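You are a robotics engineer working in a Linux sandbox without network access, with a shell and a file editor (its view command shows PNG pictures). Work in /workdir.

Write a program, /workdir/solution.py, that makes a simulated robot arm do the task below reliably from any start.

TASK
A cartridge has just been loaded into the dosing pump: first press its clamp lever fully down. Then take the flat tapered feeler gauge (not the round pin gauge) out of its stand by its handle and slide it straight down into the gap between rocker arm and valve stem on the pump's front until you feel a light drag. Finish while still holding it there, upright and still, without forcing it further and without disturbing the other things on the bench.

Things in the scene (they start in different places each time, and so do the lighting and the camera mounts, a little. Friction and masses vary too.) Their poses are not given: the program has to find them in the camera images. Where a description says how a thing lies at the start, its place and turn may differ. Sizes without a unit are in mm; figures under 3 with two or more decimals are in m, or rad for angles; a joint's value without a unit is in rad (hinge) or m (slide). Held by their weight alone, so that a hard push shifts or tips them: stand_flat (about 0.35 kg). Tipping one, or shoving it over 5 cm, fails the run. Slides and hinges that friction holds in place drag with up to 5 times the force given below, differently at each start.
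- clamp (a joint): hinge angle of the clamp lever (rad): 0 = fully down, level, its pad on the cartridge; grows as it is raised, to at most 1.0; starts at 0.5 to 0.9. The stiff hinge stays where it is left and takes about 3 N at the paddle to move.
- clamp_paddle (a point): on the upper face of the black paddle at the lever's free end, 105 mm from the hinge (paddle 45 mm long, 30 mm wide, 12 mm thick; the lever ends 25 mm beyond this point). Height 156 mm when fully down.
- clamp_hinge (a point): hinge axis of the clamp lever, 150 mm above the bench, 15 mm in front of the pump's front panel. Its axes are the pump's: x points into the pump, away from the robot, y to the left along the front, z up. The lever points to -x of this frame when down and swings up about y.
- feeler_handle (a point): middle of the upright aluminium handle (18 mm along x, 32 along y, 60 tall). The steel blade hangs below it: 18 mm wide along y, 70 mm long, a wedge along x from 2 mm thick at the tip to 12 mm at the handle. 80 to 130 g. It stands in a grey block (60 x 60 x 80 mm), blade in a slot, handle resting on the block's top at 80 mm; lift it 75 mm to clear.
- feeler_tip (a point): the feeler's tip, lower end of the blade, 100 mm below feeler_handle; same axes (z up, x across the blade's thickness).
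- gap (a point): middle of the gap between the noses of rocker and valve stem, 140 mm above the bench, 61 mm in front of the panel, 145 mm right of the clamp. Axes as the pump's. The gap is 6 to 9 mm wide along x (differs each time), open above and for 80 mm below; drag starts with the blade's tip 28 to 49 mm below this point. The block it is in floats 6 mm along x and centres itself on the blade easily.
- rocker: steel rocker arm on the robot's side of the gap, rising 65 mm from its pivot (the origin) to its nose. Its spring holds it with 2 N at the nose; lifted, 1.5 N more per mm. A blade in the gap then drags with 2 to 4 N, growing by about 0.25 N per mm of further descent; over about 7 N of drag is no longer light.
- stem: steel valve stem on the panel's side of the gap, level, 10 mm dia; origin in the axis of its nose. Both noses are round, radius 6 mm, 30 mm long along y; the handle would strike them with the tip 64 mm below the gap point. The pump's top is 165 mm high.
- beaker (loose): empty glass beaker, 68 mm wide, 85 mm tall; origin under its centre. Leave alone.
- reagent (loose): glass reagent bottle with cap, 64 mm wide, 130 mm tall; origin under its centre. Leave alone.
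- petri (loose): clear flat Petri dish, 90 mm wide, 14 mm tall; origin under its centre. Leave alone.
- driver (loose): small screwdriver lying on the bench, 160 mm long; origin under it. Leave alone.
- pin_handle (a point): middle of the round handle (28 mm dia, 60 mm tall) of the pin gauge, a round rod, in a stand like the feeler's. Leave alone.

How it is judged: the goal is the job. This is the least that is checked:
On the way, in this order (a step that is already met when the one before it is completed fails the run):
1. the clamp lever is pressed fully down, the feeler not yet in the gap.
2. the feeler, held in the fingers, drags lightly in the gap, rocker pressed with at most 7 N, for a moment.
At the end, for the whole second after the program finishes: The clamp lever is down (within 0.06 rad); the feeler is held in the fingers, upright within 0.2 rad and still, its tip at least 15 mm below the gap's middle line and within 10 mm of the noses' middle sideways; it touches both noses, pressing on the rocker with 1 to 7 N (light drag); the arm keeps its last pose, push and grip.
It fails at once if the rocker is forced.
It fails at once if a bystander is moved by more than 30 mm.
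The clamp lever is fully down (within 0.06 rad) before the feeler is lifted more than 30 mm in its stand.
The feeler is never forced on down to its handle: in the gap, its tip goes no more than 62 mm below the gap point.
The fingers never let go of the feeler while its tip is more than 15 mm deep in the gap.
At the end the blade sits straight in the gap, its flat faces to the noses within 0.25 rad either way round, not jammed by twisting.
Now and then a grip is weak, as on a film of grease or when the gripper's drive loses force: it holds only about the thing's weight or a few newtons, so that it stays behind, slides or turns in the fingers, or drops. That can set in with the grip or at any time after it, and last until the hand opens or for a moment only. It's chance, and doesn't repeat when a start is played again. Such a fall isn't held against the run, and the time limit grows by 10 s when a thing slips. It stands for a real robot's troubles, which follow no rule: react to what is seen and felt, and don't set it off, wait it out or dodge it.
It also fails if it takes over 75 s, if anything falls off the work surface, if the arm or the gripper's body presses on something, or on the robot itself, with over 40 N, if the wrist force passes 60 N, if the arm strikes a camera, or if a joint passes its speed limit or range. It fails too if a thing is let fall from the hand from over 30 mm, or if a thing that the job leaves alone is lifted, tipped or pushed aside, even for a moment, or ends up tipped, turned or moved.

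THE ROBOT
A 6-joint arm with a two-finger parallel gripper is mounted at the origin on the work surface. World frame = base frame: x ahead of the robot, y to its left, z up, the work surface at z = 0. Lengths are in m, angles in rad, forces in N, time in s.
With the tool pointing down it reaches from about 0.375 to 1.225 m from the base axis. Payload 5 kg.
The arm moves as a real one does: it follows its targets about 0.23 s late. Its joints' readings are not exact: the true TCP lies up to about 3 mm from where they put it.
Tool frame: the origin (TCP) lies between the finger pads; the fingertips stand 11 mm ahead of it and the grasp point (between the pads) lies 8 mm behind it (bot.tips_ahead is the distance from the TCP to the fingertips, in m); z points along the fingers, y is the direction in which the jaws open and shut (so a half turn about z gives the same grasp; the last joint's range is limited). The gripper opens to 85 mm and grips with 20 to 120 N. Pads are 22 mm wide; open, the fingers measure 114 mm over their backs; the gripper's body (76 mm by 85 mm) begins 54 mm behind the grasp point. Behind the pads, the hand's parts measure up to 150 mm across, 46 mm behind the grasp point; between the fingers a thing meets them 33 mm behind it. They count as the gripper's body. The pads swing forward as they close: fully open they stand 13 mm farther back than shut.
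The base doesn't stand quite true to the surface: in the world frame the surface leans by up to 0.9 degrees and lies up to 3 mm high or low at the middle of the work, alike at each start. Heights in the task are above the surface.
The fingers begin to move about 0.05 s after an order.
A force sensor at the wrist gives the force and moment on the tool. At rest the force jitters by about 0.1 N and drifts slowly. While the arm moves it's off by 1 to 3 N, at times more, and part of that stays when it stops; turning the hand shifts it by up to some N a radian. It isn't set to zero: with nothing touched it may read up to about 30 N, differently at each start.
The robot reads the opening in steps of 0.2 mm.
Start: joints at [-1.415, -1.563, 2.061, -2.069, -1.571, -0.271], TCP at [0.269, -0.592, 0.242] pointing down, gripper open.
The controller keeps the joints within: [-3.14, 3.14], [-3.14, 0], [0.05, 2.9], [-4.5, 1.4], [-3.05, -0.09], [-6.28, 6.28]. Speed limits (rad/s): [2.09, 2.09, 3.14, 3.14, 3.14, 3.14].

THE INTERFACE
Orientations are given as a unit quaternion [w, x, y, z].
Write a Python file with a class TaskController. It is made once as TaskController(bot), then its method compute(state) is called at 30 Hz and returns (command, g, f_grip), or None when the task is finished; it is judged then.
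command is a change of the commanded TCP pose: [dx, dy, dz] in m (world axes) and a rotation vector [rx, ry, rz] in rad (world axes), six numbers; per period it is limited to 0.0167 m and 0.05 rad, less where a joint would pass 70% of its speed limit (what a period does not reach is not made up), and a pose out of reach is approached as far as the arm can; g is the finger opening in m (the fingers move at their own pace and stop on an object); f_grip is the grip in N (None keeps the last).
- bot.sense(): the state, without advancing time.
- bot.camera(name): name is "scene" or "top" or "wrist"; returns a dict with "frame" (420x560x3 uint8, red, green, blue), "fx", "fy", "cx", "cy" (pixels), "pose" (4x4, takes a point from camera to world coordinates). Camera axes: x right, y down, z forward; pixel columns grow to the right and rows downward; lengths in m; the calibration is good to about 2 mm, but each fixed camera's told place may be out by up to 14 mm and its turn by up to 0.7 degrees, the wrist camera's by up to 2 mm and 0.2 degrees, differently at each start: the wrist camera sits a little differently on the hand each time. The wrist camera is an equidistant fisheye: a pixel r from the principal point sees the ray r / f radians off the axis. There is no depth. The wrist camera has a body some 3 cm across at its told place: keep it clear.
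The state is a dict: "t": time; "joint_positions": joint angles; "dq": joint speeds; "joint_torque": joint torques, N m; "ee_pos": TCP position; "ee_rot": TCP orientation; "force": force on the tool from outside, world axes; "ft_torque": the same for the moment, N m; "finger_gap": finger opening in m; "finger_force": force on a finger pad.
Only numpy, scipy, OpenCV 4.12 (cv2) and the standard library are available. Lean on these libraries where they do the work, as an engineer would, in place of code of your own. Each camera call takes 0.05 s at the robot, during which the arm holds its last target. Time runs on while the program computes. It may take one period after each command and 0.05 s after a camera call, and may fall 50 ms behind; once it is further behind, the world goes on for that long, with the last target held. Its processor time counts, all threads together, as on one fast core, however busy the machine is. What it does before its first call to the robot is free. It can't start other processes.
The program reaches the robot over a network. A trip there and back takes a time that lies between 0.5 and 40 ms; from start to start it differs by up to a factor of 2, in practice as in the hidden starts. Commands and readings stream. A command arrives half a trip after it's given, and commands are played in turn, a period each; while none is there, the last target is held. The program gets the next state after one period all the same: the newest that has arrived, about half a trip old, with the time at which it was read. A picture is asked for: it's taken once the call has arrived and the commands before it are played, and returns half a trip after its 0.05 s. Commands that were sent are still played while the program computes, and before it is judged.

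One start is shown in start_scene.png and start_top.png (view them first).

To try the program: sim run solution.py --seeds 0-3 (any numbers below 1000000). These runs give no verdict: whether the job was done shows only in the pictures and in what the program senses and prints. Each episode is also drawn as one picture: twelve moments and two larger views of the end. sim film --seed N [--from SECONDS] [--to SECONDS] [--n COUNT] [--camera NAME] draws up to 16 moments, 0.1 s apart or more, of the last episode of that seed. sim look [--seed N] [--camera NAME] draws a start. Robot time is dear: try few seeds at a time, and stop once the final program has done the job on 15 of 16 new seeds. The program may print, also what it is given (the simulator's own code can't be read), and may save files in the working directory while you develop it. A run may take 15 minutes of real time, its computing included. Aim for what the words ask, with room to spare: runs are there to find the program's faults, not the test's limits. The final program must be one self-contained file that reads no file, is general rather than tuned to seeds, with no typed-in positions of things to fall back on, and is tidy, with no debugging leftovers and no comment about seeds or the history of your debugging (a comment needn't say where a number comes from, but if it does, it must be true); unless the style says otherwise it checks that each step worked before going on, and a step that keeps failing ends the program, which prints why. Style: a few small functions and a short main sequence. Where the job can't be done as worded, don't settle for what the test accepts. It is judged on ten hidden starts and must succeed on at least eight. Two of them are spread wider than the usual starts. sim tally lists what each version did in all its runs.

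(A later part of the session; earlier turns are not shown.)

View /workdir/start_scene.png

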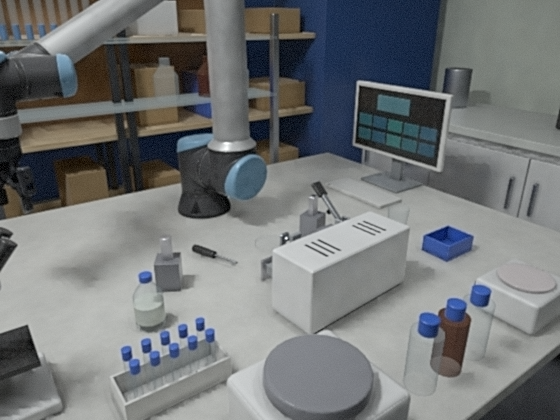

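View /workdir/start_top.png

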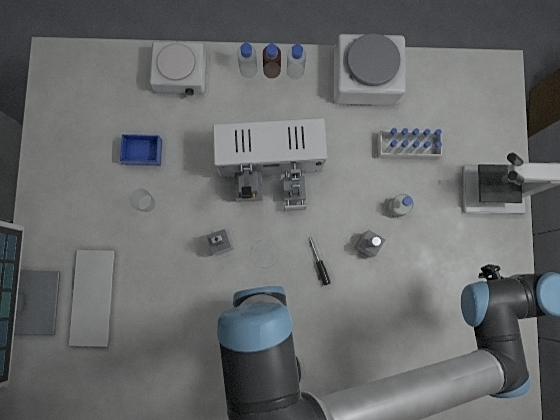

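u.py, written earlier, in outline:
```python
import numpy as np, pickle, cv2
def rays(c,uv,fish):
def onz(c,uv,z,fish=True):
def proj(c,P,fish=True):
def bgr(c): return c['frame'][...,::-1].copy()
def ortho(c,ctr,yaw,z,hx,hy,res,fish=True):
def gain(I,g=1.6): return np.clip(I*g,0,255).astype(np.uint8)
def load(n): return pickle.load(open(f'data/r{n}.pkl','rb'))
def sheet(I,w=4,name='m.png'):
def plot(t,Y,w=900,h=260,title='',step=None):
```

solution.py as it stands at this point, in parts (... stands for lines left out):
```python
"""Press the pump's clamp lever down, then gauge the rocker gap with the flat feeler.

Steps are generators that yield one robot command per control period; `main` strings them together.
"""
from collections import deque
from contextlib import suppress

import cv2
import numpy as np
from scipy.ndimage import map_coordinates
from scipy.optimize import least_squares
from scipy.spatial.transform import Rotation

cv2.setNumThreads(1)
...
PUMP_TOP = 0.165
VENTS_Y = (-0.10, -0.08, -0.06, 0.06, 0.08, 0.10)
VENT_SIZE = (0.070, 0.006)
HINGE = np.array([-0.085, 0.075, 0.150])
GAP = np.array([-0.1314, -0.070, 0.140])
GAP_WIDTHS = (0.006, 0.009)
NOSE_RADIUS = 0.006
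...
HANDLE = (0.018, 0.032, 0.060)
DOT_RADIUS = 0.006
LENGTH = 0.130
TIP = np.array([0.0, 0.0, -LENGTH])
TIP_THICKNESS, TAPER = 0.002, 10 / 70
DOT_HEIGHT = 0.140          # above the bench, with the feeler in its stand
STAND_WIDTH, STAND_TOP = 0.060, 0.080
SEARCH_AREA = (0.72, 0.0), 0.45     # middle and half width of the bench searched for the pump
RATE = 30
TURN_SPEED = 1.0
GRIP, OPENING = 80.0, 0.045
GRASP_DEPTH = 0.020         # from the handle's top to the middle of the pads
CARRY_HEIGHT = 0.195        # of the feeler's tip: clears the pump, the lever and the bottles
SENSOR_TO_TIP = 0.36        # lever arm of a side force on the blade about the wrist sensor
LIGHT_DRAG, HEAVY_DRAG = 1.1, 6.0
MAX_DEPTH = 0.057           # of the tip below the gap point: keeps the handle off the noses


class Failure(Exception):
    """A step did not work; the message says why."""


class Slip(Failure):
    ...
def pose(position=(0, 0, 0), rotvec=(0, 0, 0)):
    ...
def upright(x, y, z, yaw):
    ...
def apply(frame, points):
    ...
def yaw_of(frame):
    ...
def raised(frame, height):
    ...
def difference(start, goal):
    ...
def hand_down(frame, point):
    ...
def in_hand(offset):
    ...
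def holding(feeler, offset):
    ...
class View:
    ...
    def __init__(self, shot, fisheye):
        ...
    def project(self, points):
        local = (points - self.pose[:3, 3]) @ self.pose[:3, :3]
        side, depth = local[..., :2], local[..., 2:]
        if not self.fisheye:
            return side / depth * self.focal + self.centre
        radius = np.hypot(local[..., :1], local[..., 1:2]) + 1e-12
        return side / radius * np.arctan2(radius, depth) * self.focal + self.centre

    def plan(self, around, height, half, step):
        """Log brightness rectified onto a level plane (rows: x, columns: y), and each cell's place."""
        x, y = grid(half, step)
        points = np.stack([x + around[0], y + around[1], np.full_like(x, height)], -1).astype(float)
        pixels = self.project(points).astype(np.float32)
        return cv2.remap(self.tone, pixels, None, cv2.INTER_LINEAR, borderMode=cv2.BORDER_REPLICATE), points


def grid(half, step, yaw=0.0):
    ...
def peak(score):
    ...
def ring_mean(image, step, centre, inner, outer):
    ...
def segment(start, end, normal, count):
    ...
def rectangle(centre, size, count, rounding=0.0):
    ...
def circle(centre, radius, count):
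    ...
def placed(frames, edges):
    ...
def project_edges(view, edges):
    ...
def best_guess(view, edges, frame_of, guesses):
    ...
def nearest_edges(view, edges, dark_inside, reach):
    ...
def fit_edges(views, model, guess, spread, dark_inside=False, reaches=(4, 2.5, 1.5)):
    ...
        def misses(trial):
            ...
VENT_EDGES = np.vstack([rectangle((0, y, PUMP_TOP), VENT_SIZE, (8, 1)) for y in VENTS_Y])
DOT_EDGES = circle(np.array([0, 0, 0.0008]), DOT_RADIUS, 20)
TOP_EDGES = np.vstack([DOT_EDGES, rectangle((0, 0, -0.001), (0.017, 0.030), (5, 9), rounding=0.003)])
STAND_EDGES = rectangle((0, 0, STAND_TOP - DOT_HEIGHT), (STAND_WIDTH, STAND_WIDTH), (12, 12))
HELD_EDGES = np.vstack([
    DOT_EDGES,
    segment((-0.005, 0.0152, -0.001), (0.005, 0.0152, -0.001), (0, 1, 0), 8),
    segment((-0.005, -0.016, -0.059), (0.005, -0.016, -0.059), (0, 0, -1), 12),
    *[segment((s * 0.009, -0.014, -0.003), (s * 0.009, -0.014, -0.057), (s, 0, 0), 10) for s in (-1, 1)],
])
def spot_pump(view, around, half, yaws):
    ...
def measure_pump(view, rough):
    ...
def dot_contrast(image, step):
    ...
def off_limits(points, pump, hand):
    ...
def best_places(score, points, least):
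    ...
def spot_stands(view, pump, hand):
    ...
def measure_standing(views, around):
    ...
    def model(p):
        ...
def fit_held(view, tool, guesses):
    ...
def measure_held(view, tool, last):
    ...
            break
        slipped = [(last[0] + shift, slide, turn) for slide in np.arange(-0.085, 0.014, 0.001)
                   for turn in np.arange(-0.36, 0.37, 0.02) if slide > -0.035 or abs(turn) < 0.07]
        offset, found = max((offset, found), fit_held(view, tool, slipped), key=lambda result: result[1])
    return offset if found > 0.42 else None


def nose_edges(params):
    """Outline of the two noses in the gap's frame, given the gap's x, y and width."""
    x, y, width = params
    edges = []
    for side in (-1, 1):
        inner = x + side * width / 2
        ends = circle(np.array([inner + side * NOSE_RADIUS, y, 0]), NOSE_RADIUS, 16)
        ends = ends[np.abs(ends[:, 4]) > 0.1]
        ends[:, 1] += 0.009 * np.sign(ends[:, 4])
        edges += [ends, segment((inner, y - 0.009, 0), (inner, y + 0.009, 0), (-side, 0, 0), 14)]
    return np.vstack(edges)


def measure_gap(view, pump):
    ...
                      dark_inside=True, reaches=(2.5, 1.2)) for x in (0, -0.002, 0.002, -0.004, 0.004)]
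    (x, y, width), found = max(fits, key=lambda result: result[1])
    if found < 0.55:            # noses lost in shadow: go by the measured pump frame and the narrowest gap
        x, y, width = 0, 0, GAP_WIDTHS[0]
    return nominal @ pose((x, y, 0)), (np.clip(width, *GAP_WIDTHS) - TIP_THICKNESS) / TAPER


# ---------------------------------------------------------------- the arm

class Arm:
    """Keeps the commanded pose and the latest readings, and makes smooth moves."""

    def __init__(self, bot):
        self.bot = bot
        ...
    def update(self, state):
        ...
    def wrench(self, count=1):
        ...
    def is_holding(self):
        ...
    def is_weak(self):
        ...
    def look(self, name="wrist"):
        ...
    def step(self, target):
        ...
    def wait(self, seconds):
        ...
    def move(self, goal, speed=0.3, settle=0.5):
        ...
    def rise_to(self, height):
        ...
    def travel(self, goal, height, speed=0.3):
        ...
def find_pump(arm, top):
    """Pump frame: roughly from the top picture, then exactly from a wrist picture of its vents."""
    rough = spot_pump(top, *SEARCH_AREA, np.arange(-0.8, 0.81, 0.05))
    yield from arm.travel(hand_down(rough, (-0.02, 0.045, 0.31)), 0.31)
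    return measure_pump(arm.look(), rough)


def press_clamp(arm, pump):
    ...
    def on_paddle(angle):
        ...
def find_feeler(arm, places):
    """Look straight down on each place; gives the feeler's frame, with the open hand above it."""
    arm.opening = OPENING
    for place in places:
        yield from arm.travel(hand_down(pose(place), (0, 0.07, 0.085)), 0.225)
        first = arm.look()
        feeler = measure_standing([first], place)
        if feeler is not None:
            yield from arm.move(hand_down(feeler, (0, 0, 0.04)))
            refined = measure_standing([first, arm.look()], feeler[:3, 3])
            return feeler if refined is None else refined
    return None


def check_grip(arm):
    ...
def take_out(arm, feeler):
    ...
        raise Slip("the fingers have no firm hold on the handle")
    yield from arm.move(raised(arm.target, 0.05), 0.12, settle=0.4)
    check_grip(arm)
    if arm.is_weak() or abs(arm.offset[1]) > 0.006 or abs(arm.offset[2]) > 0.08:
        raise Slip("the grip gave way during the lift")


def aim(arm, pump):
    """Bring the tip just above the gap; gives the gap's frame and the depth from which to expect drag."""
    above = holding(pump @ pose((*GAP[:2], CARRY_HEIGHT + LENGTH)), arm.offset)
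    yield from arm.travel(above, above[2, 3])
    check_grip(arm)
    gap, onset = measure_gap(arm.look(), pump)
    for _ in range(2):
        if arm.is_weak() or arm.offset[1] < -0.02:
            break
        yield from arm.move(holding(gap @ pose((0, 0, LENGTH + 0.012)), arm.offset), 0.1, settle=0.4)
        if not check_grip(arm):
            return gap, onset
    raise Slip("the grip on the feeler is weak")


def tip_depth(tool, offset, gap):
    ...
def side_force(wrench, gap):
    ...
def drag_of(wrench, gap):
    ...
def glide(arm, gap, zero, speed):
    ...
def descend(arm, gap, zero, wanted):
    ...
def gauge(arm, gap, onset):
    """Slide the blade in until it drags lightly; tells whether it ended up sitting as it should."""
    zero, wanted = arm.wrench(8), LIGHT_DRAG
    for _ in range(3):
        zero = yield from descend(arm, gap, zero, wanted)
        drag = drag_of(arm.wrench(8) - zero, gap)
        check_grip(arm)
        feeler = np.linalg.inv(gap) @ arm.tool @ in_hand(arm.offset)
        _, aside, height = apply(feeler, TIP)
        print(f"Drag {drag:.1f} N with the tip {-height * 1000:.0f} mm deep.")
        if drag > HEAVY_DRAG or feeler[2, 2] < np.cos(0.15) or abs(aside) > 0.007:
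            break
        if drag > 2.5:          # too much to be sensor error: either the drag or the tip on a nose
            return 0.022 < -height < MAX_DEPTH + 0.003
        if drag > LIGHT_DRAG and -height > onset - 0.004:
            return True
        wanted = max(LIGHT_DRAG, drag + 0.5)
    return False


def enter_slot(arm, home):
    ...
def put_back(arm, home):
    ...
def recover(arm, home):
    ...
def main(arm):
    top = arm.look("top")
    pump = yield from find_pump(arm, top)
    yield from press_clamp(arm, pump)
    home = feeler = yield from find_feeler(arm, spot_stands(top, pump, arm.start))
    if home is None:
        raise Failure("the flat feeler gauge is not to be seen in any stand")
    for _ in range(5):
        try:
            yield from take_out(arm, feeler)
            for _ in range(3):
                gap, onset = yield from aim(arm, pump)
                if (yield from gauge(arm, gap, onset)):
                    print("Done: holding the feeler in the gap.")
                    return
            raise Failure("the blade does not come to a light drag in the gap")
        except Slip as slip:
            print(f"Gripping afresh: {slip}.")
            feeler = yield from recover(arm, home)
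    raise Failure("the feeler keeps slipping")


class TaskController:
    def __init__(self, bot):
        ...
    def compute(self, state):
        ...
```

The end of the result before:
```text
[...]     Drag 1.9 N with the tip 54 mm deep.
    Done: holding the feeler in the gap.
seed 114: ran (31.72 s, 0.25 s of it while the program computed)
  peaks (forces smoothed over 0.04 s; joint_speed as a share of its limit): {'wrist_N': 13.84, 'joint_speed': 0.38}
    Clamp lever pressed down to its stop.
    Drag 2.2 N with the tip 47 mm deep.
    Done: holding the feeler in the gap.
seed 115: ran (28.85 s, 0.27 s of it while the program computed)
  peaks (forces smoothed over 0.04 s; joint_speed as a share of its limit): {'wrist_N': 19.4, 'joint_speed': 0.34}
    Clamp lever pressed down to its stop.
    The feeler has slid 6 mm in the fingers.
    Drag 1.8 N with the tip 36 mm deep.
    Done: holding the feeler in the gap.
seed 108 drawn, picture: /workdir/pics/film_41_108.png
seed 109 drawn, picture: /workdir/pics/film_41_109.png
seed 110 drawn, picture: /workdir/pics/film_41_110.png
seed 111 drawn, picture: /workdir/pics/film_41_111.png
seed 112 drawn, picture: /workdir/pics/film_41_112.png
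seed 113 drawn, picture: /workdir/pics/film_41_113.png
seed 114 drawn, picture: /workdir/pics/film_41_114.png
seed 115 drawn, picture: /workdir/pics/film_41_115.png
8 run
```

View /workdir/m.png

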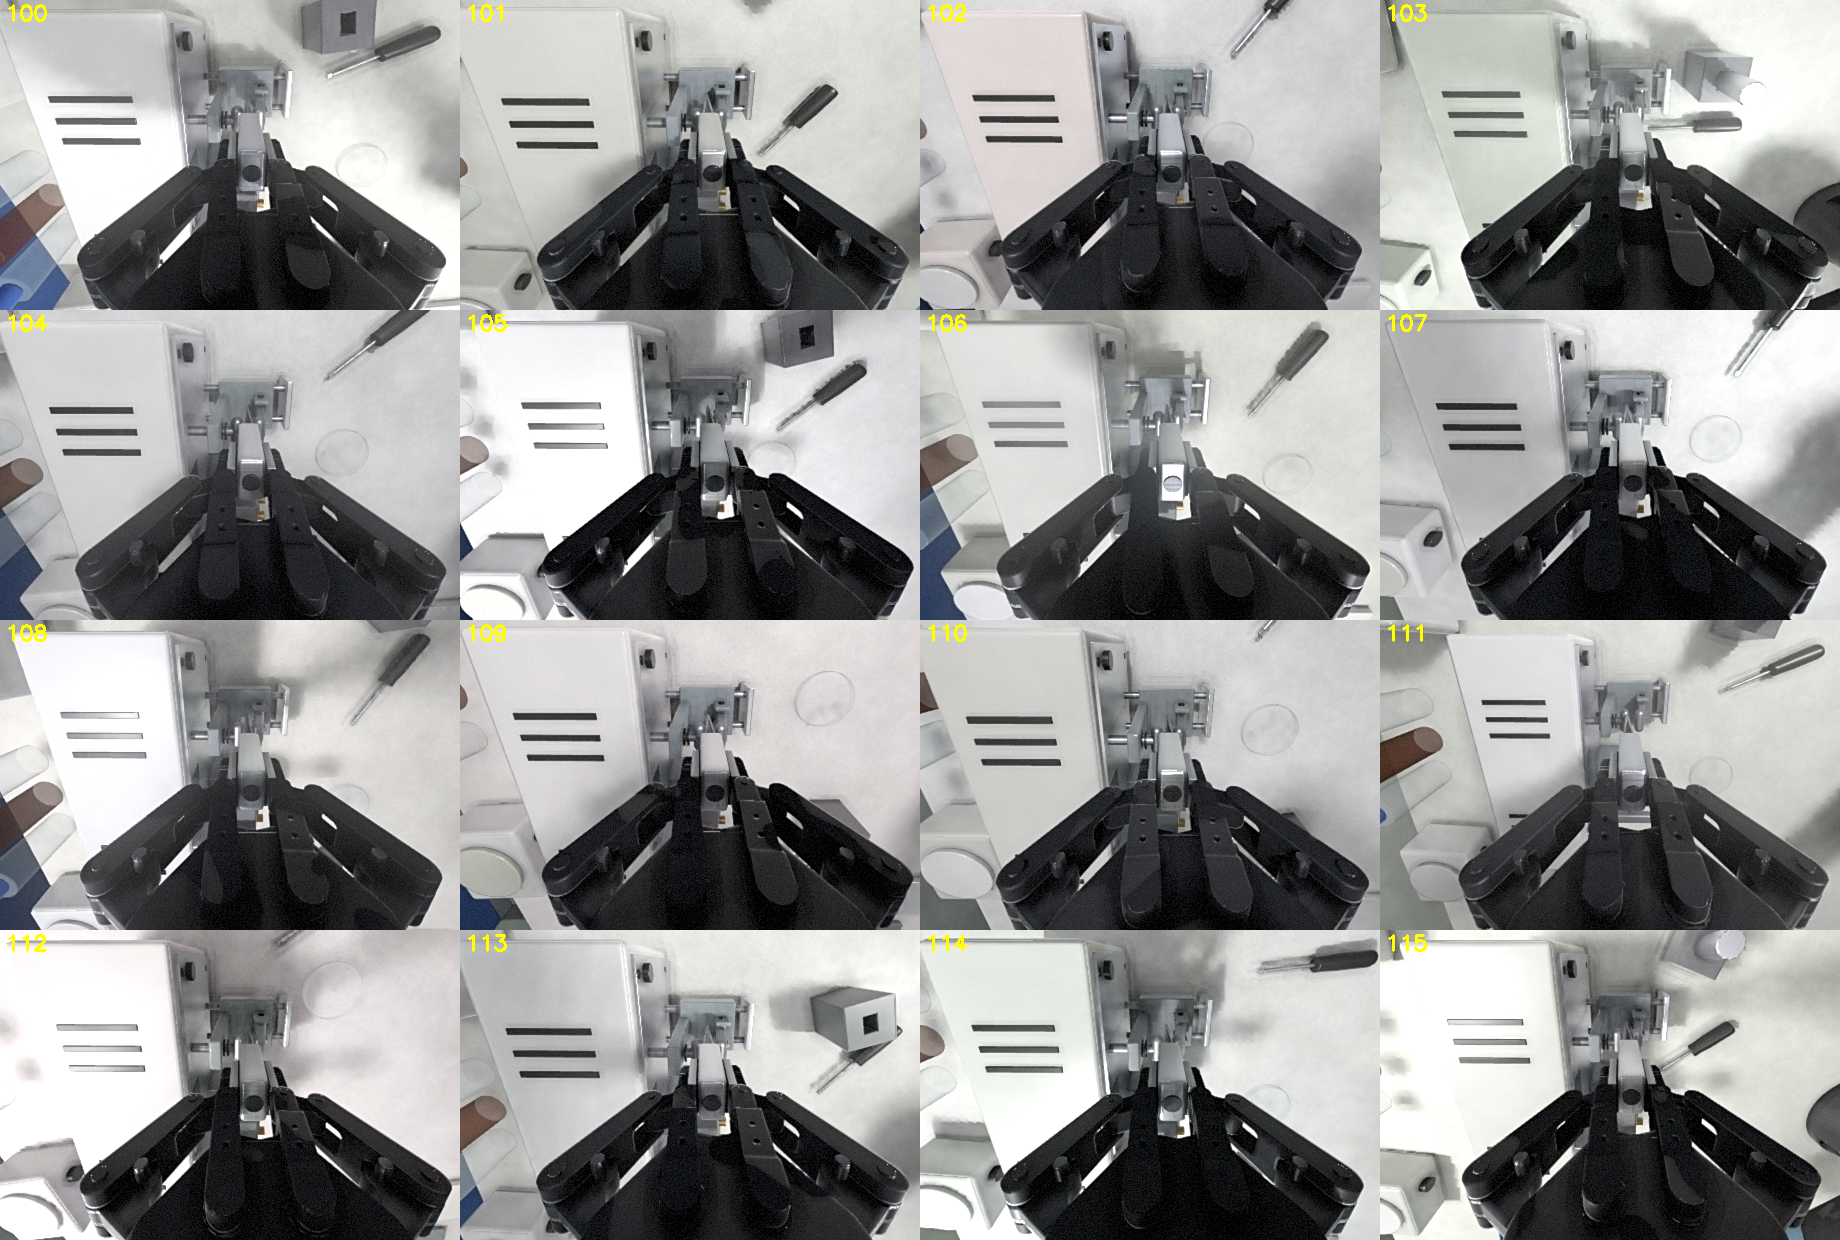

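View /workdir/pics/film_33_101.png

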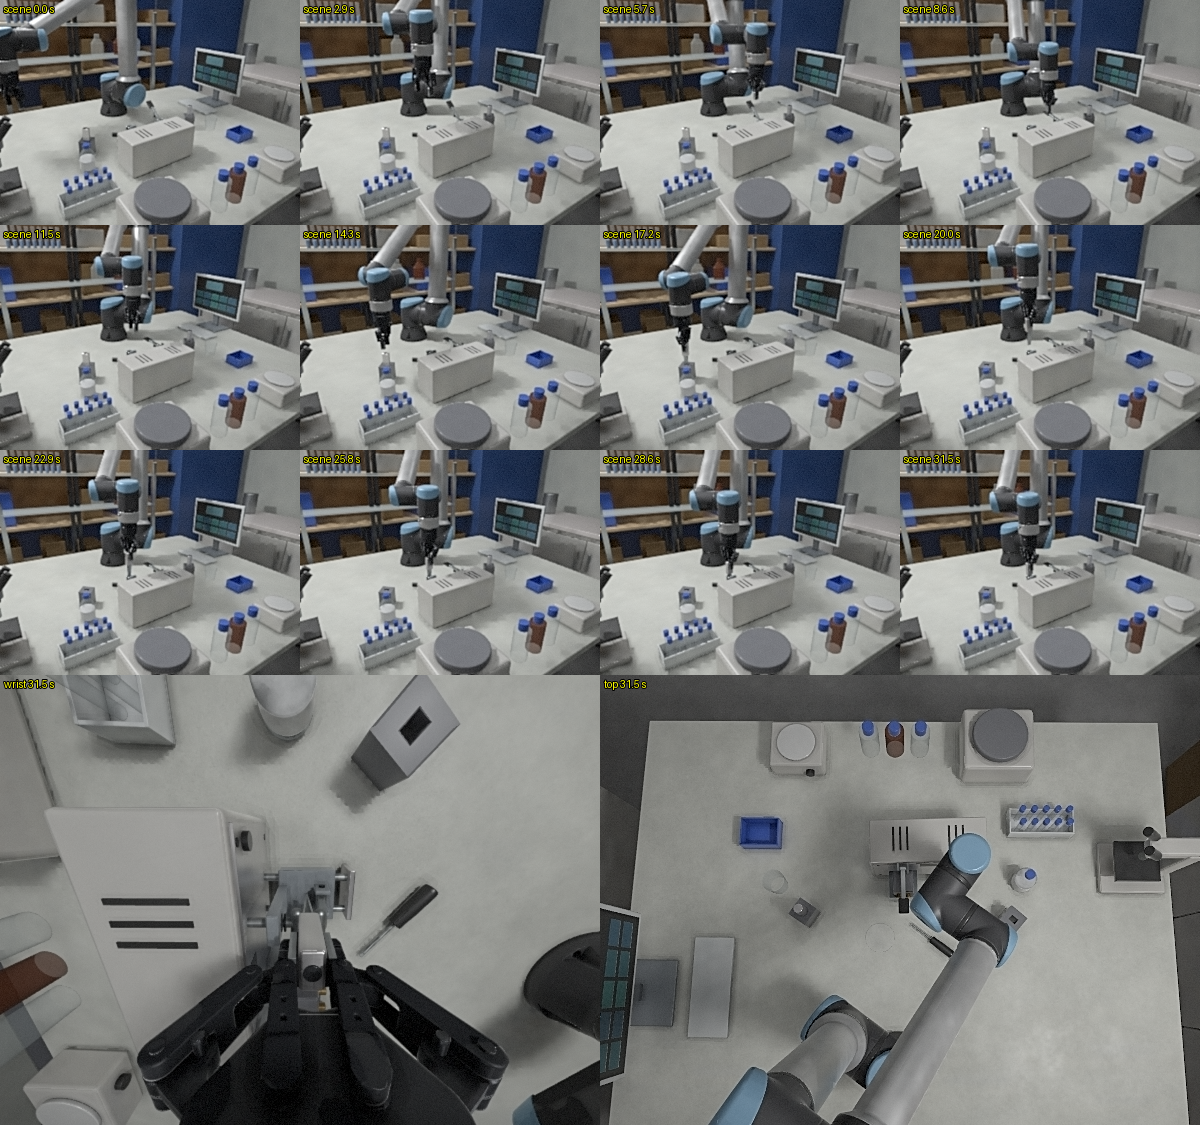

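```bash
cd /workdir; cat sol_dbg.py dbg.py > dev.py; for s in 111 109 107; do sim run dev.py --seeds $s | grep -v "printed\|drawn"; done
```

```text
seed 111: ran (34.36 s, 0.22 s of it while the program computed)
  peaks (forces smoothed over 0.04 s; joint_speed as a share of its limit): {'wrist_N': 21.79, 'joint_speed': 0.28}
    DBG pump [ 0.7159 -0.0236 -0.0028  0.0573] 1.0
    DBG press -0.007564863517955615 0.000492701815131058 13.984606771879282 10.6083
    Clamp lever pressed down to its stop.
    DBG standing [ 0.4004  0.4002  0.1349 -0.4872 -0.0005 -0.0006] 0.7395833333333334 1.0
    DBG standing [ 0.401   0.3999  0.1352 -0.4838 -0.0009 -0.0006] 0.7760416666666666 1.0
    DBG across [0.0014 0.     0.    ]
    DBG held [ 0.0014  0.0007 -0.0007] 0.9
    DBG held [0.0014 0.0004 0.0013] 0.9
    DBG gap [ 0.0023 -0.      0.0125] 0.625 0.07323425985792993
    DBG held [ 0.0014  0.0009 -0.002 ] 0.9
    DBG held [ 0.0014  0.0006 -0.    ] 0.9166666666666666
    Drag 2.3 N with the tip 37 mm deep.
    DBG side -0.15937379381397218 [-0.0028 -0.0002 -0.0368] 0.048999999999999995 30.1583
    DBG held [ 0.0014  0.0008 -0.0013] 0.9
    Drag 3.5 N with the tip 51 mm deep.
    DBG side -0.11358959382371331 [-0.0038 -0.0004 -0.0512] 0.048999999999999995 32.975
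    Done: holding the feeler in the gap.
    grip log [(16.62, 77.8), (16.65, 77.8)]
    saved 25
1 run
seed 109: ran (33.03 s, 0.23 s of it while the program computed)
  peaks (forces smoothed over 0.04 s; joint_speed as a share of its limit): {'wrist_N': 21.38, 'joint_speed': 0.35}
    DBG pump [ 0.7082  0.1218 -0.0041 -0.078 ] 0.9907407407407407
    DBG press -0.008731530184622282 0.00034423233367644746 13.637832555213116 11.2083
    Clamp lever pressed down to its stop.
    DBG standing [ 0.3677 -0.2593  0.1415  0.3331 -0.0013 -0.0013] 0.8333333333333334 1.0
    DBG standing [ 0.3677 -0.2591  0.1415  0.3322 -0.0011 -0.0013] 0.7864583333333334 1.0
    DBG across [-0.0001  0.      0.    ]
    DBG held [-0.0002  0.0002 -0.0002] 0.8833333333333333
    DBG held [0.     0.0002 0.0023] 0.8666666666666667
    DBG gap [0.007  0.0012 0.0081] 0.6428571428571429 0.0429831425954421
    DBG held [-0.      0.0001  0.0013] 0.8666666666666667
    DBG held [-0.0001  0.      0.0018] 0.8333333333333334
    Drag 1.2 N with the tip -4 mm deep.
    DBG side -3.6214902890377663 [-0.0022 -0.      0.0037] 0.0429831425954421 24.7083
    DBG held [-0.0001  0.0002  0.0011] 0.85
    Drag 2.5 N with the tip 44 mm deep.
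    DBG side -0.2566123018445971 [-0.0067 -0.0001 -0.0437] 0.0429831425954421 31.65
    Done: holding the feeler in the gap.
    grip log [(17.08, 78.1), (17.12, 78.1)]
    saved 26
1 run
seed 107: ran (29.18 s, 0.19 s of it while the program computed)
  peaks (forces smoothed over 0.04 s; joint_speed as a share of its limit): {'wrist_N': 15.45, 'joint_speed': 0.29}
    DBG pump [ 0.6707  0.0437 -0.0039  0.0873] 1.0
    DBG press 0.0017684698153777182 0.0015228790928468738 7.1155232798179995 10.4833
    Clamp lever pressed down to its stop.
    DBG standing [ 0.3998  0.3056  0.1358  0.1792 -0.0008 -0.0016] 0.8333333333333334 1.0
    DBG standing [ 0.3996  0.3054  0.136   0.1761 -0.0006 -0.0013] 0.78125 1.0
    DBG across [0.0013 0.     0.    ]
    DBG held [0.0013 0.0002 0.0083] 0.9666666666666667
    DBG held [ 0.0012 -0.      0.0059] 0.7833333333333333
    DBG gap [-0.0011 -0.0002  0.0064] 0.625 0.030716421057195097
    DBG held [ 0.0012 -0.      0.0069] 0.7833333333333333
    DBG held [0.0012 0.0002 0.0069] 0.8333333333333334
    Drag 1.8 N with the tip 35 mm deep.
    DBG side -0.04237480411576062 [ 0.      0.0001 -0.0347] 0.030716421057195097 27.8
    Done: holding the feeler in the gap.
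    grip log [(15.34, 77.8), (15.38, 77.8)]
    saved 27
1 run
```

```bash
cd /workdir; cat > t8.py <<'E'
from u import *
import sol_dbg as S
from sol_dbg import *
S.print=lambda *a:None
def tool(c): st=c['st'];return pose(st['ee_pos'],Rotation.from_quat(st['ee_rot'],scalar_first=True).as_rotvec())
D=[]
for n in (5,6,7,8,12,13,14,16,17,18,19,20,21,23,24,25,26,27):
    P,L=load(n)
    rough=spot_pump(View(P[0],False),(.72,0),.45,np.arange(-.8,.81,.05));pump=measure_pump(View(P[1],True),rough);g=apply(pump,GAP)
    K=[k for k,c in enumerate(P) if k>1 and np.linalg.norm(c['st']['ee_pos'][:2]-g[:2])<.012 and c['st']['ee_pos'][2]-g[2]>.14]
    D.append((n,pump,P[K[1]],P[K[0]]))
pickle.dump(D,open('gaps.pk','wb'))
I=[]
for n,pump,c,_ in D:
    g=apply(pump,GAP);O=gain(ortho(c,g,yaw_of(pump),g[2],.03,.03,.0002),1.7);cv2.drawMarker(O,(150,150),(0,0,255),0,20);cv2.putText(O,str(n),(5,20),0,.7,(0,255,255),2);I.append(O)
sheet(I,6)
E
python3 t8.py
```

View /workdir/m.png

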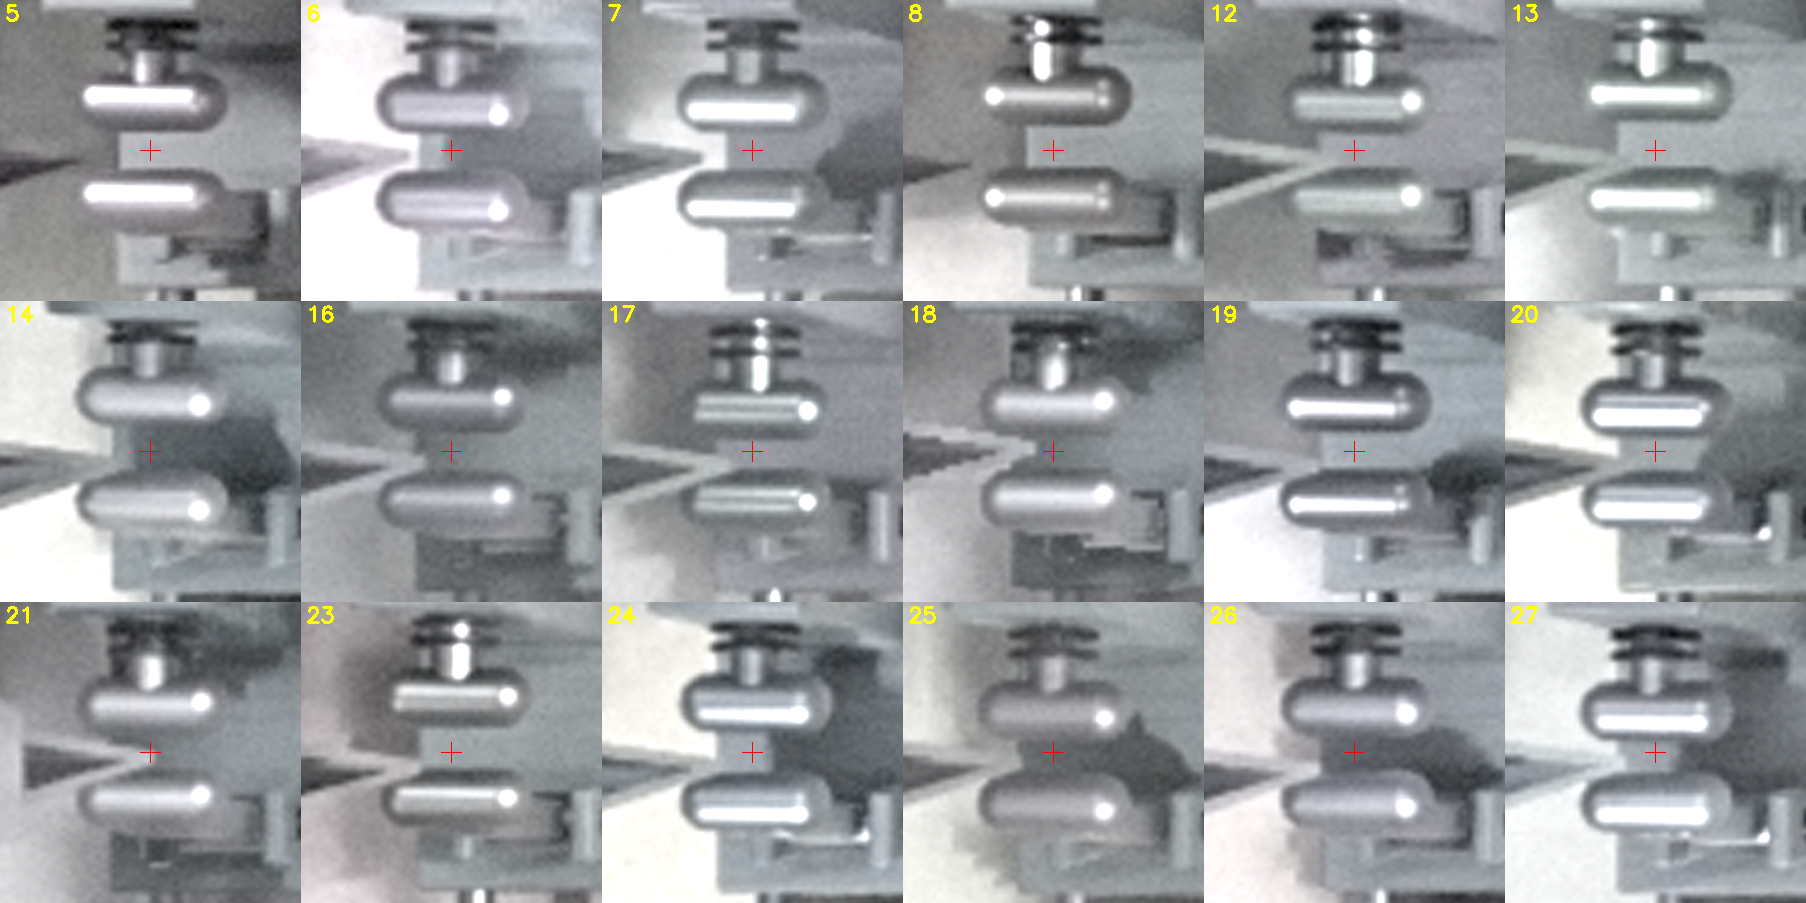

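```bash
cd /workdir; python3 - <<'E'
s=open('sol_dbg.py').read()
def rep(a,b):
    global s
    assert s.count(a)>=1,a
    s=s.replace(a,b)
a=s.index('def nose_edges');b=s.index('# ---------------------------------------------------------------- the arm')
s=s[:a]+'''def expected_onset(view, gap):
    """Depth of the tip at which drag should start. The noses look alike, so their spacing gives the gap."""
    step, half = 0.0002, 100
    image, _ = view.plan(gap[:2, 3], gap[2, 3], half * step, step, yaw_of(gap))
    first, columns = half + 27, slice(half - 50, half + 65)
    stem = image[first:first + 43, columns]
    shifts = np.arange(round((2 * NOSE_RADIUS + GAP_WIDTHS[0]) / step) - 5,
                       round((2 * NOSE_RADIUS + GAP_WIDTHS[1]) / step) + 6)
    likeness = cv2.matchTemplate(image[:, columns], stem, cv2.TM_CCOEFF_NORMED)[first - shifts, 0]
    width = shifts[likeness.argmax()] * step - 2 * NOSE_RADIUS if likeness.max() > 0.6 else 0.0
    print("DBG gap", width, likeness.max())
    return (np.clip(width, *GAP_WIDTHS) - TIP_THICKNESS) / TAPER


'''+s[b:]
rep('def plan(self, around, height, half, step):','def plan(self, around, height, half, step, yaw=0.0):')
rep('''        x, y = grid(half, step)
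        points''','''        x, y = grid(half, step, -yaw)
        points''')
rep('(rows: x, columns: y), and each','(rows: x, columns: y, turned by yaw), and each')
rep('''def aim(arm, pump):
    """Bring the tip just above the gap; gives the gap's frame and the depth from which to expect drag."""
    above = holding(pump @ pose((*GAP[:2], CARRY_HEIGHT + LENGTH)), arm.offset)''','''def aim(arm, gap):
    """Bring the tip just above the gap; gives the depth from which to expect drag."""
    above = holding(raised(gap, CARRY_HEIGHT + LENGTH - GAP[2]), arm.offset)''')
rep('gap, onset = measure_gap(arm.look(), pump)','onset = expected_onset(arm.look(), gap)')
rep('            return gap, onset\n','            return onset\n')
rep('gap, onset = yield from aim(arm, pump)','onset = yield from aim(arm, gap)')
rep('''    yield from press_clamp(arm, pump)
''','''    gap = pump @ pose(GAP)
    yield from press_clamp(arm, pump)
''')
open('sol_dbg.py','w').write(s)
E
cat > t9.py <<'E'
from u import *
import sol_dbg as S
from sol_dbg import *
for n,pump,c,c2 in pickle.load(open('gaps.pk','rb')):
    gap=pump@pose(GAP);o=[];S.print=lambda *a:o.append(a[2])
    e=expected_onset(View(c,True),gap);e2=expected_onset(View(c2,True),gap)
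    P,L=load(n);t,F,M,p,cm,ff,fg=arr(L);d=gap[2,3]+.102-p[:,2]
    i0=np.nonzero(d<.015)[0][-1];best=(0,0)
    for i in range(i0+15,len(t)-9):
        best=max(best,(F[i:i+8,2].mean()-F[i-15:i,2].mean(),d[i]))
    print(n,'expected %.0f %.0f'%(e*1e3,e2*1e3),np.round(o,2),'felt %.0f step %.1f'%(best[1]*1e3,best[0]), 'end %.0f'%(d[-1]*1e3))
E
python3 t9.py
```

```text
5 expected 39 39 [0.98 0.98] felt 38 step 1.4 end 42
6 expected 36 36 [0.95 0.96] felt 31 step 1.4 end 34
7 expected 38 38 [0.97 0.97] felt 38 step 1.1 end 42
8 expected 45 45 [0.95 0.96] felt 42 step 1.4 end 46
12 expected 36 36 [0.81 0.81] felt 31 step 1.2 end 38
13 expected 49 49 [0.97 0.97] felt 47 step 1.1 end 56
14 expected 49 49 [0.87 0.84] felt 46 step 1.1 end 51
16 expected 42 42 [0.94 0.95] felt 38 step 1.4 end 44
17 expected 32 32 [0.66 0.64] felt 25 step 1.4 end 32
18 expected 34 34 [0.89 0.9 ] felt 29 step 0.9 end 37
19 expected 38 38 [0.97 0.97] felt 38 step 1.3 end 43
20 expected 32 32 [0.96 0.96] felt 29 step 1.1 end 35
21 expected 34 34 [0.83 0.81] felt 19 step 1.2 end 24
23 expected 45 45 [0.97 0.96] felt 36 step 1.2 end 40
24 expected 42 41 [0.98 0.98] felt 42 step 0.8 end 50
25 expected 34 34 [0.88 0.88] felt 30 step 1.5 end 52
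26 expected 35 35 [0.86 0.85] felt 32 step 1.3 end 44
27 expected 31 31 [0.94 0.93] felt 28 step 1.2 end 35
```

```bash
cd /workdir; python3 - <<'E'
s=open('sol_dbg.py').read()
def rep(a,b):
    global s
    assert s.count(a)==1,a
    s=s.replace(a,b)
rep('MAX_DEPTH = 0.057','MAX_DEPTH = 0.056')
rep('MAX_DEPTH + 0.003','MAX_DEPTH + 0.004')
rep('onset - 0.004','onset - 0.005')
rep('''    yield from arm.travel(hand_down(rough, (-0.02, 0.045, 0.31)), 0.31)
    return measure_pump(arm.look(), rough)
''','''    for x in (-0.02, -0.09):    # the second viewpoint is for glare
        yield from arm.travel(hand_down(rough, (x, 0.045, 0.31)), 0.31)
        with suppress(Failure):
            return measure_pump(arm.look(), rough)
    raise Failure("the pump's vent slots are not to be made out in the wrist pictures")
''')
rep('''    """Look straight down on each place; gives the feeler's frame, with the open hand above it."""
    arm.opening = OPENING
    for place in places:
        yield from arm.travel(hand_down(pose(place), (0, 0.07, 0.085)), 0.225)
''','''    """Look down on each place, from two sides if need be; gives the feeler's frame, with the open hand above it."""
    arm.opening = OPENING
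    for y, place in product((0.07, 0.02), places):
        yield from arm.travel(hand_down(pose(place), (0, y, 0.085)), 0.225)
''')
rep('from contextlib import suppress\n','from contextlib import suppress\nfrom itertools import product\n')
open('sol_dbg.py','w').write(s)
open('solution.py','w').write(''.join(l for l in s.splitlines(True) if 'DBG' not in l))
E
cat > t10.py <<'E'
from u import *
from solution import *
for n in (5,6,7,8,9,10,11,12,13,14,15,16,17,18,19,22,23,25,26,27):
    P,L=load(n);v=View(P[0],False);p=spot_pump(v,*SEARCH_AREA,np.arange(-.8,.81,.05));p=measure_pump(View(P[1],True),p)
    S=spot_stands(v,p,pose((.269,-.592,.24)));h=P[3]['st']['ee_pos']
    print(n,[int(np.linalg.norm((s-h)[:2])*1e3) for s in S],end='; ')
E
python3 t10.py; echo; sim run solution.py --seeds 111 | grep -v printed;sim run solution.py --seeds 109 | grep -v printed
```

```text
5 [12, 109, 464, 614]; 6 [9, 466, 348, 298]; 7 [24, 353, 367, 491]; 8 [13, 371, 530, 290]; 9 [5, 514, 118, 226]; 10 [0, 451, 384, 451]; 11 [4, 425, 118, 600]; 12 [14, 535, 156, 176]; 13 [23, 519, 427, 786]; 14 [20, 635, 532, 661]; 15 [5, 613, 156, 762]; 16 [10, 169, 135, 548]; 17 [16, 538, 148, 228]; 18 [8, 91, 661, 337]; 19 [22, 369, 591, 199]; 22 [5, 447, 597, 742]; 23 [19, 194, 555, 162]; 25 [19, 585, 643, 299]; 26 [21, 517, 216, 683]; 27 [20, 521, 625, 274]; 
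seed 111: ran (31.35 s, 0.18 s of it while the program computed)
  peaks (forces smoothed over 0.04 s; joint_speed as a share of its limit): {'wrist_N': 22.15, 'joint_speed': 0.28}
    Clamp lever pressed down to its stop.
    Drag 2.3 N with the tip 36 mm deep.
    Done: holding the feeler in the gap.
seed 111 drawn, picture: /workdir/pics/film_45_111.png
1 run
seed 109: ran (38.58 s, 0.25 s of it while the program computed)
  peaks (forces smoothed over 0.04 s; joint_speed as a share of its limit): {'wrist_N': 22.52, 'joint_speed': 0.35}
    Clamp lever pressed down to its stop.
    Gripping afresh: the grip gave way during the lift.
    Drag 2.0 N with the tip 38 mm deep.
    Done: holding the feeler in the gap.
seed 109 drawn, picture: /workdir/pics/film_46_109.png
1 run
```

```bash
cd /workdir; sim run solution.py --seeds 200-207 | grep -v "printed\|drawn\|Clamp"; sim run solution.py --seeds 208-215 | grep -v "printed\|drawn\|Clamp"; python3 -c "
from u import *
import glob
I=[];J=[]
for s in range(200,216):
    f=cv2.imread(glob.glob(f'pics/film_*_{s}.png')[0]);I.append(np.hstack([cv2.resize(gain(f[860:1010,240:370],1.3),None,fx=1.6,fy=1.6),f[770:1010,750:1080]]));cv2.putText(I[-1],str(s),(5,20),0,.7,(0,255,255),2)
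sheet(I,4)"
```

View /workdir/m.png

```text
seed 200: ran (30.77 s, 0.23 s of it while the program computed)
  peaks (forces smoothed over 0.04 s; joint_speed as a share of its limit): {'wrist_N': 20.37, 'joint_speed': 0.3}
    Drag 2.1 N with the tip 43 mm deep.
    Done: holding the feeler in the gap.
seed 201: ran (29.77 s, 0.2 s of it while the program computed)
  peaks (forces smoothed over 0.04 s; joint_speed as a share of its limit): {'wrist_N': 19.34, 'joint_speed': 0.4}
    Drag 1.6 N with the tip 44 mm deep.
    Done: holding the feeler in the gap.
seed 202: ran (37.79 s, 0.18 s of it while the program computed)
  peaks (forces smoothed over 0.04 s; joint_speed as a share of its limit): {'wrist_N': 18.46, 'joint_speed': 0.39}
    The feeler has slid 7 mm in the fingers.
    Gripping afresh: the grip gave way during the lift.
    Drag 2.1 N with the tip 41 mm deep.
    Done: holding the feeler in the gap.
seed 203: ran (32.58 s, 0.27 s of it while the program computed)
  peaks (forces smoothed over 0.04 s; joint_speed as a share of its limit): {'wrist_N': 22.04, 'joint_speed': 0.37}
    Drag 1.8 N with the tip 50 mm deep.
    Done: holding the feeler in the gap.
seed 204: ran (37.68 s, 0.15 s of it while the program computed)
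  peaks (forces smoothed over 0.04 s; joint_speed as a share of its limit): {'wrist_N': 21.8, 'joint_speed': 0.33}
    Gripping afresh: the fingers have no firm hold on the handle.
    Drag 2.1 N with the tip 36 mm deep.
    Done: holding the feeler in the gap.
seed 205: ran (29.39 s, 0.13 s of it while the program computed)
  peaks (forces smoothed over 0.04 s; joint_speed as a share of its limit): {'wrist_N': 16.9, 'joint_speed': 0.31}
    Drag 2.0 N with the tip 34 mm deep.
    Done: holding the feeler in the gap.
seed 206: ran (38.12 s, 0.14 s of it while the program computed)
  peaks (forces smoothed over 0.04 s; joint_speed as a share of its limit): {'wrist_N': 23.36, 'joint_speed': 0.37}
    Gripping afresh: the grip gave way during the lift.
    Drag 2.1 N with the tip 34 mm deep.
    Done: holding the feeler in the gap.
seed 207: ran (30.98 s, 0.34 s of it while the program computed)
  peaks (forces smoothed over 0.04 s; joint_speed as a share of its limit): {'wrist_N': 13.82, 'joint_speed': 0.35}
    Drag 1.8 N with the tip 41 mm deep.
    Done: holding the feeler in the gap.
8 run
seed 208: ran (30.83 s, 0.25 s of it while the program computed)
  peaks (forces smoothed over 0.04 s; joint_speed as a share of its limit): {'wrist_N': 19.65, 'joint_speed': 0.27}
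    Drag 1.8 N with the tip 50 mm deep.
    Done: holding the feeler in the gap.
seed 209: ran (32.24 s, 0.18 s of it while the program computed)
  peaks (forces smoothed over 0.04 s; joint_speed as a share of its limit): {'wrist_N': 18.65, 'joint_speed': 0.26}
    Drag 1.9 N with the tip 48 mm deep.
    Done: holding the feeler in the gap.
seed 210: ran (31.45 s, 0.25 s of it while the program computed)
  peaks (forces smoothed over 0.04 s; joint_speed as a share of its limit): {'wrist_N': 16.14, 'joint_speed': 0.3}
    Drag 2.2 N with the tip 48 mm deep.
    Done: holding the feeler in the gap.
seed 211: ran (31.85 s, 0.19 s of it while the program computed)
  peaks (forces smoothed over 0.04 s; joint_speed as a share of its limit): {'wrist_N': 21.51, 'joint_speed': 0.33}
    Drag 2.1 N with the tip 54 mm deep.
    Done: holding the feeler in the gap.
seed 212: ran (30.77 s, 0.18 s of it while the program computed)
  peaks (forces smoothed over 0.04 s; joint_speed as a share of its limit): {'wrist_N': 19.04, 'joint_speed': 0.33}
    Drag 1.8 N with the tip 37 mm deep.
    Done: holding the feeler in the gap.
seed 213: ran (33.69 s, 0.2 s of it while the program computed)
  peaks (forces smoothed over 0.04 s; joint_speed as a share of its limit): {'wrist_N': 19.05, 'joint_speed': 0.3}
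    Drag 2.4 N with the tip 53 mm deep.
    Done: holding the feeler in the gap.
seed 214: ran (29.82 s, 0.18 s of it while the program computed)
  peaks (forces smoothed over 0.04 s; joint_speed as a share of its limit): {'wrist_N': 14.72, 'joint_speed': 0.31}
    The feeler has slid 6 mm in the fingers.
    Drag 2.5 N with the tip 50 mm deep.
    Done: holding the feeler in the gap.
seed 215: ran (33.22 s, 0.19 s of it while the program computed)
  peaks (forces smoothed over 0.04 s; joint_speed as a share of its limit): {'wrist_N': 22.26, 'joint_speed': 0.31}
    Gripping afresh: the fingers have no firm hold on the handle.
    Drag 1.9 N with the tip 34 mm deep.
    Done: holding the feeler in the gap.
8 run
```

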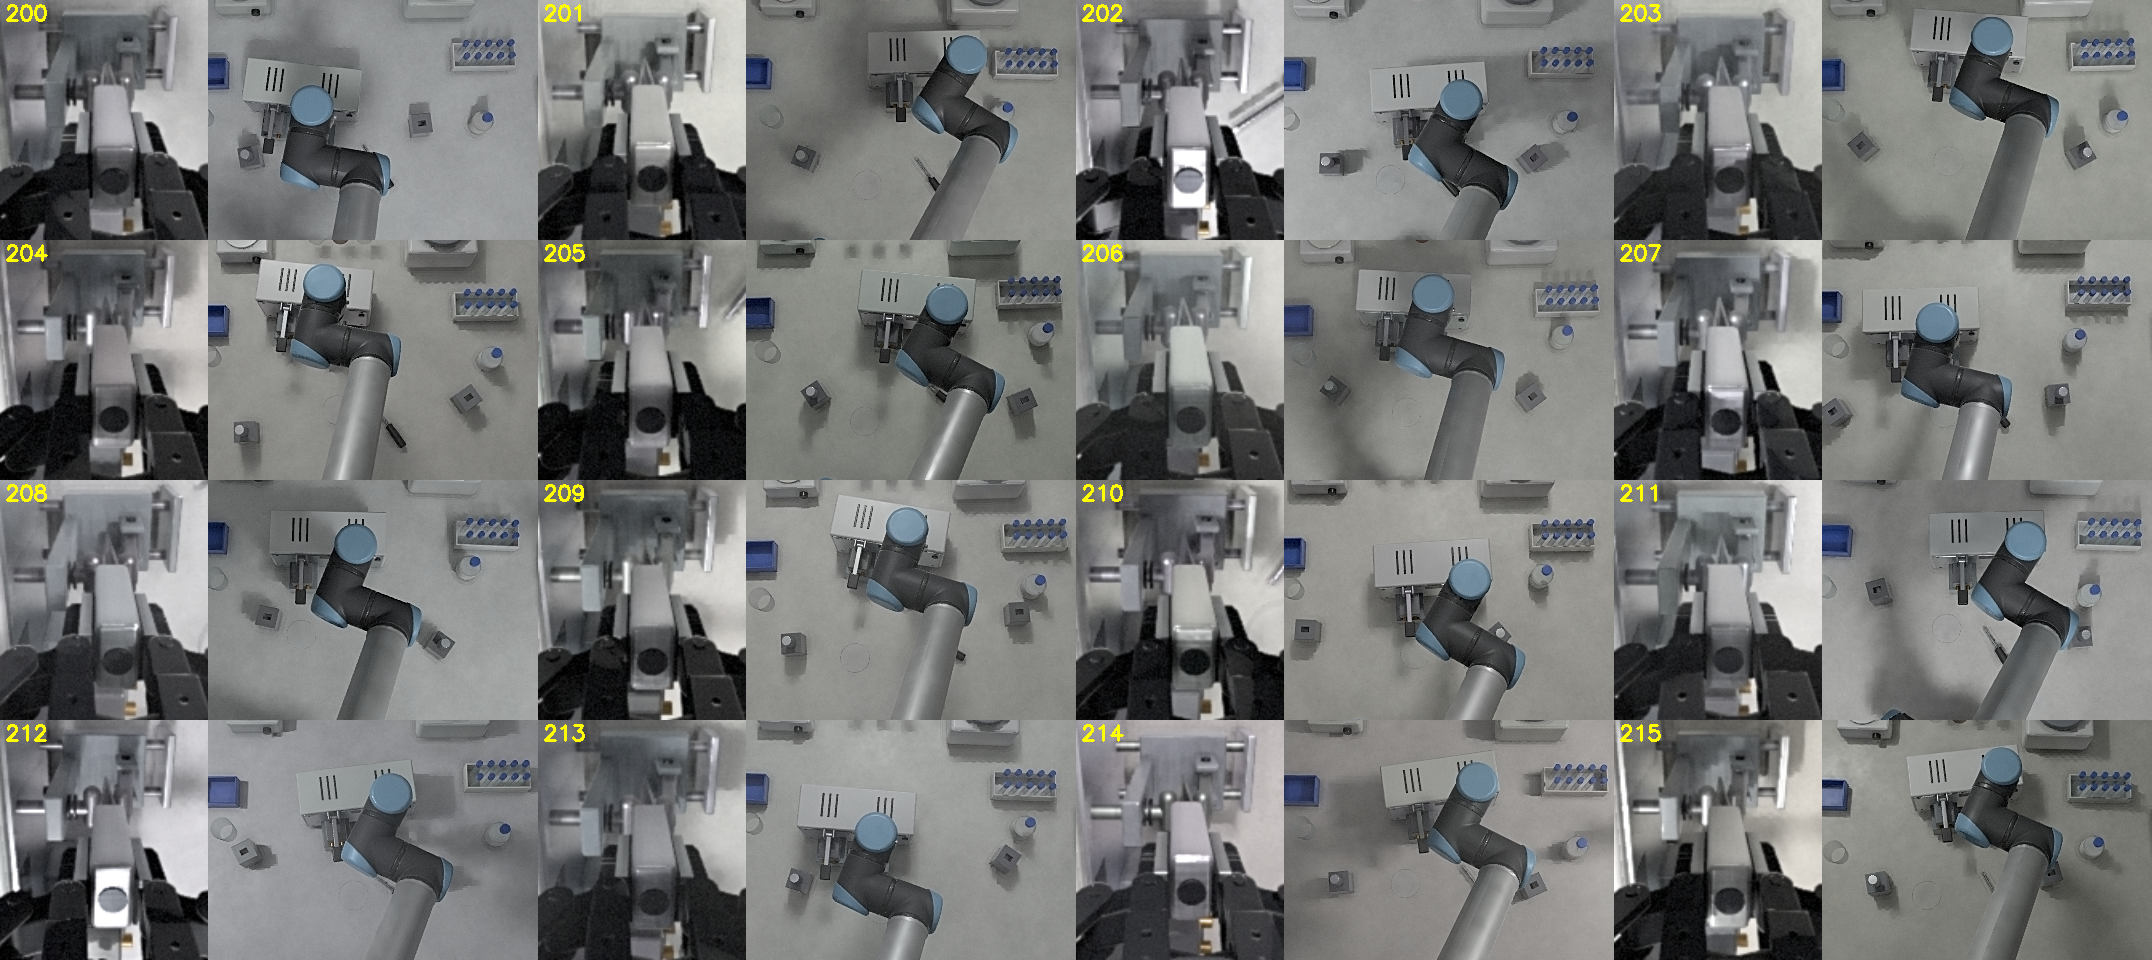

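```bash
cd /workdir; grep -n -i "dbg\|seed\|open(\|pickle" solution.py; python3 -m pyflakes solution.py 2>&1 | head -3; sed -n 1,50p solution.py; sim tally | tail -12; mkdir -p dev_files; mv t*.py ex*.py vis*.py ctl.py dbg.py dev.py drop*.py inj.py sol_dbg.py u.py gaps.pk m*.png data dev_files/; rm -rf __pycache__; ls
```

```text
"""Press the pump's clamp lever down, then gauge the rocker gap with the flat feeler.

Steps are generators that yield one robot command per control period; `main` strings them together.
"""
from collections import deque
from contextlib import suppress
from itertools import product

import cv2
import numpy as np
from scipy.ndimage import map_coordinates
from scipy.optimize import least_squares
from scipy.spatial.transform import Rotation

cv2.setNumThreads(1)

# Pump frame: the pump's axes, origin on the bench below the middle of the six vent slots in its top.
PUMP_TOP = 0.165
VENTS_Y = (-0.10, -0.08, -0.06, 0.06, 0.08, 0.10)
VENT_SIZE = (0.070, 0.006)
HINGE = np.array([-0.085, 0.075, 0.150])
GAP = np.array([-0.1314, -0.070, 0.140])
GAP_WIDTHS = (0.006, 0.009)
NOSE_RADIUS = 0.006

# Feeler frame: the feeler's axes, origin in the dark dot on top of its handle.
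HANDLE = (0.018, 0.032, 0.060)
DOT_RADIUS = 0.006
LENGTH = 0.130
TIP = np.array([0.0, 0.0, -LENGTH])
TIP_THICKNESS, TAPER = 0.002, 10 / 70
DOT_HEIGHT = 0.140          # above the bench, with the feeler in its stand
STAND_WIDTH, STAND_TOP = 0.060, 0.080

SEARCH_AREA = (0.72, 0.0), 0.45     # middle and half width of the bench searched for the pump

RATE = 30
TURN_SPEED = 1.0
GRIP, OPENING = 80.0, 0.045
GRASP_DEPTH = 0.020         # from the handle's top to the middle of the pads
CARRY_HEIGHT = 0.195        # of the feeler's tip: clears the pump, the lever and the bottles
SENSOR_TO_TIP = 0.36        # lever arm of a side force on the blade about the wrist sensor
LIGHT_DRAG, HEAVY_DRAG = 1.1, 6.0
MAX_DEPTH = 0.056           # of the tip below the gap point: keeps the handle off the noses


class Failure(Exception):
    """A step did not work; the message says why."""


version 3, dev.py: 3 runs, on seeds 1-3; peak wrist force 45 N, highest fall 0 mm, largest shift of a thing to be left alone 0 mm
version 4, dev.py: 4 runs, on seeds 1-4; peak wrist force 22 N, highest fall 0 mm, largest shift of a thing to be left alone 2 mm
version 5, dev.py: 3 runs, on seeds 5-7; peak wrist force 18 N, highest fall 180 mm, largest shift of a thing to be left alone 0 mm
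version 6, dev.py: 8 runs, on seeds 10-17; peak wrist force 24 N, highest fall 36 mm, largest shift of a thing to be left alone 14 mm
version 7, dev.py: 1 runs, on seeds 10; peak wrist force 17 N, highest fall 1 mm, largest shift of a thing to be left alone 2 mm
version 8, dev.py: 1 runs, on seeds 15; peak wrist force 23 N, highest fall 0 mm, largest shift of a thing to be left alone 3 mm
version 9, dev.py: 1 runs, on seeds 18; peak wrist force 19 N, highest fall 29 mm, largest shift of a thing to be left alone 0 mm
version 10, dev.py: 1 runs, on seeds 19; peak wrist force 18 N, highest fall 0 mm, largest shift of a thing to be left alone 2 mm
version 11, dev.py: 1 runs, on seeds 18; peak wrist force 17 N, highest fall 30 mm, largest shift of a thing to be left alone 0 mm
version 12, solution.py: 16 runs, on seeds 100-115; peak wrist force 26 N, highest fall 1 mm, largest shift of a thing to be left alone 1 mm
version 13, dev.py: 3 runs, on seeds 107,109,111; peak wrist force 22 N, highest fall 0 mm, largest shift of a thing to be left alone 0 mm
version 14, solution.py as it stands: 18 runs, on seeds 109,111,200-215; peak wrist force 23 N, highest fall 1 mm, largest shift of a thing to be left alone 2 mm
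dev_files
pics
solution.py
start_scene.png
start_top.png
```

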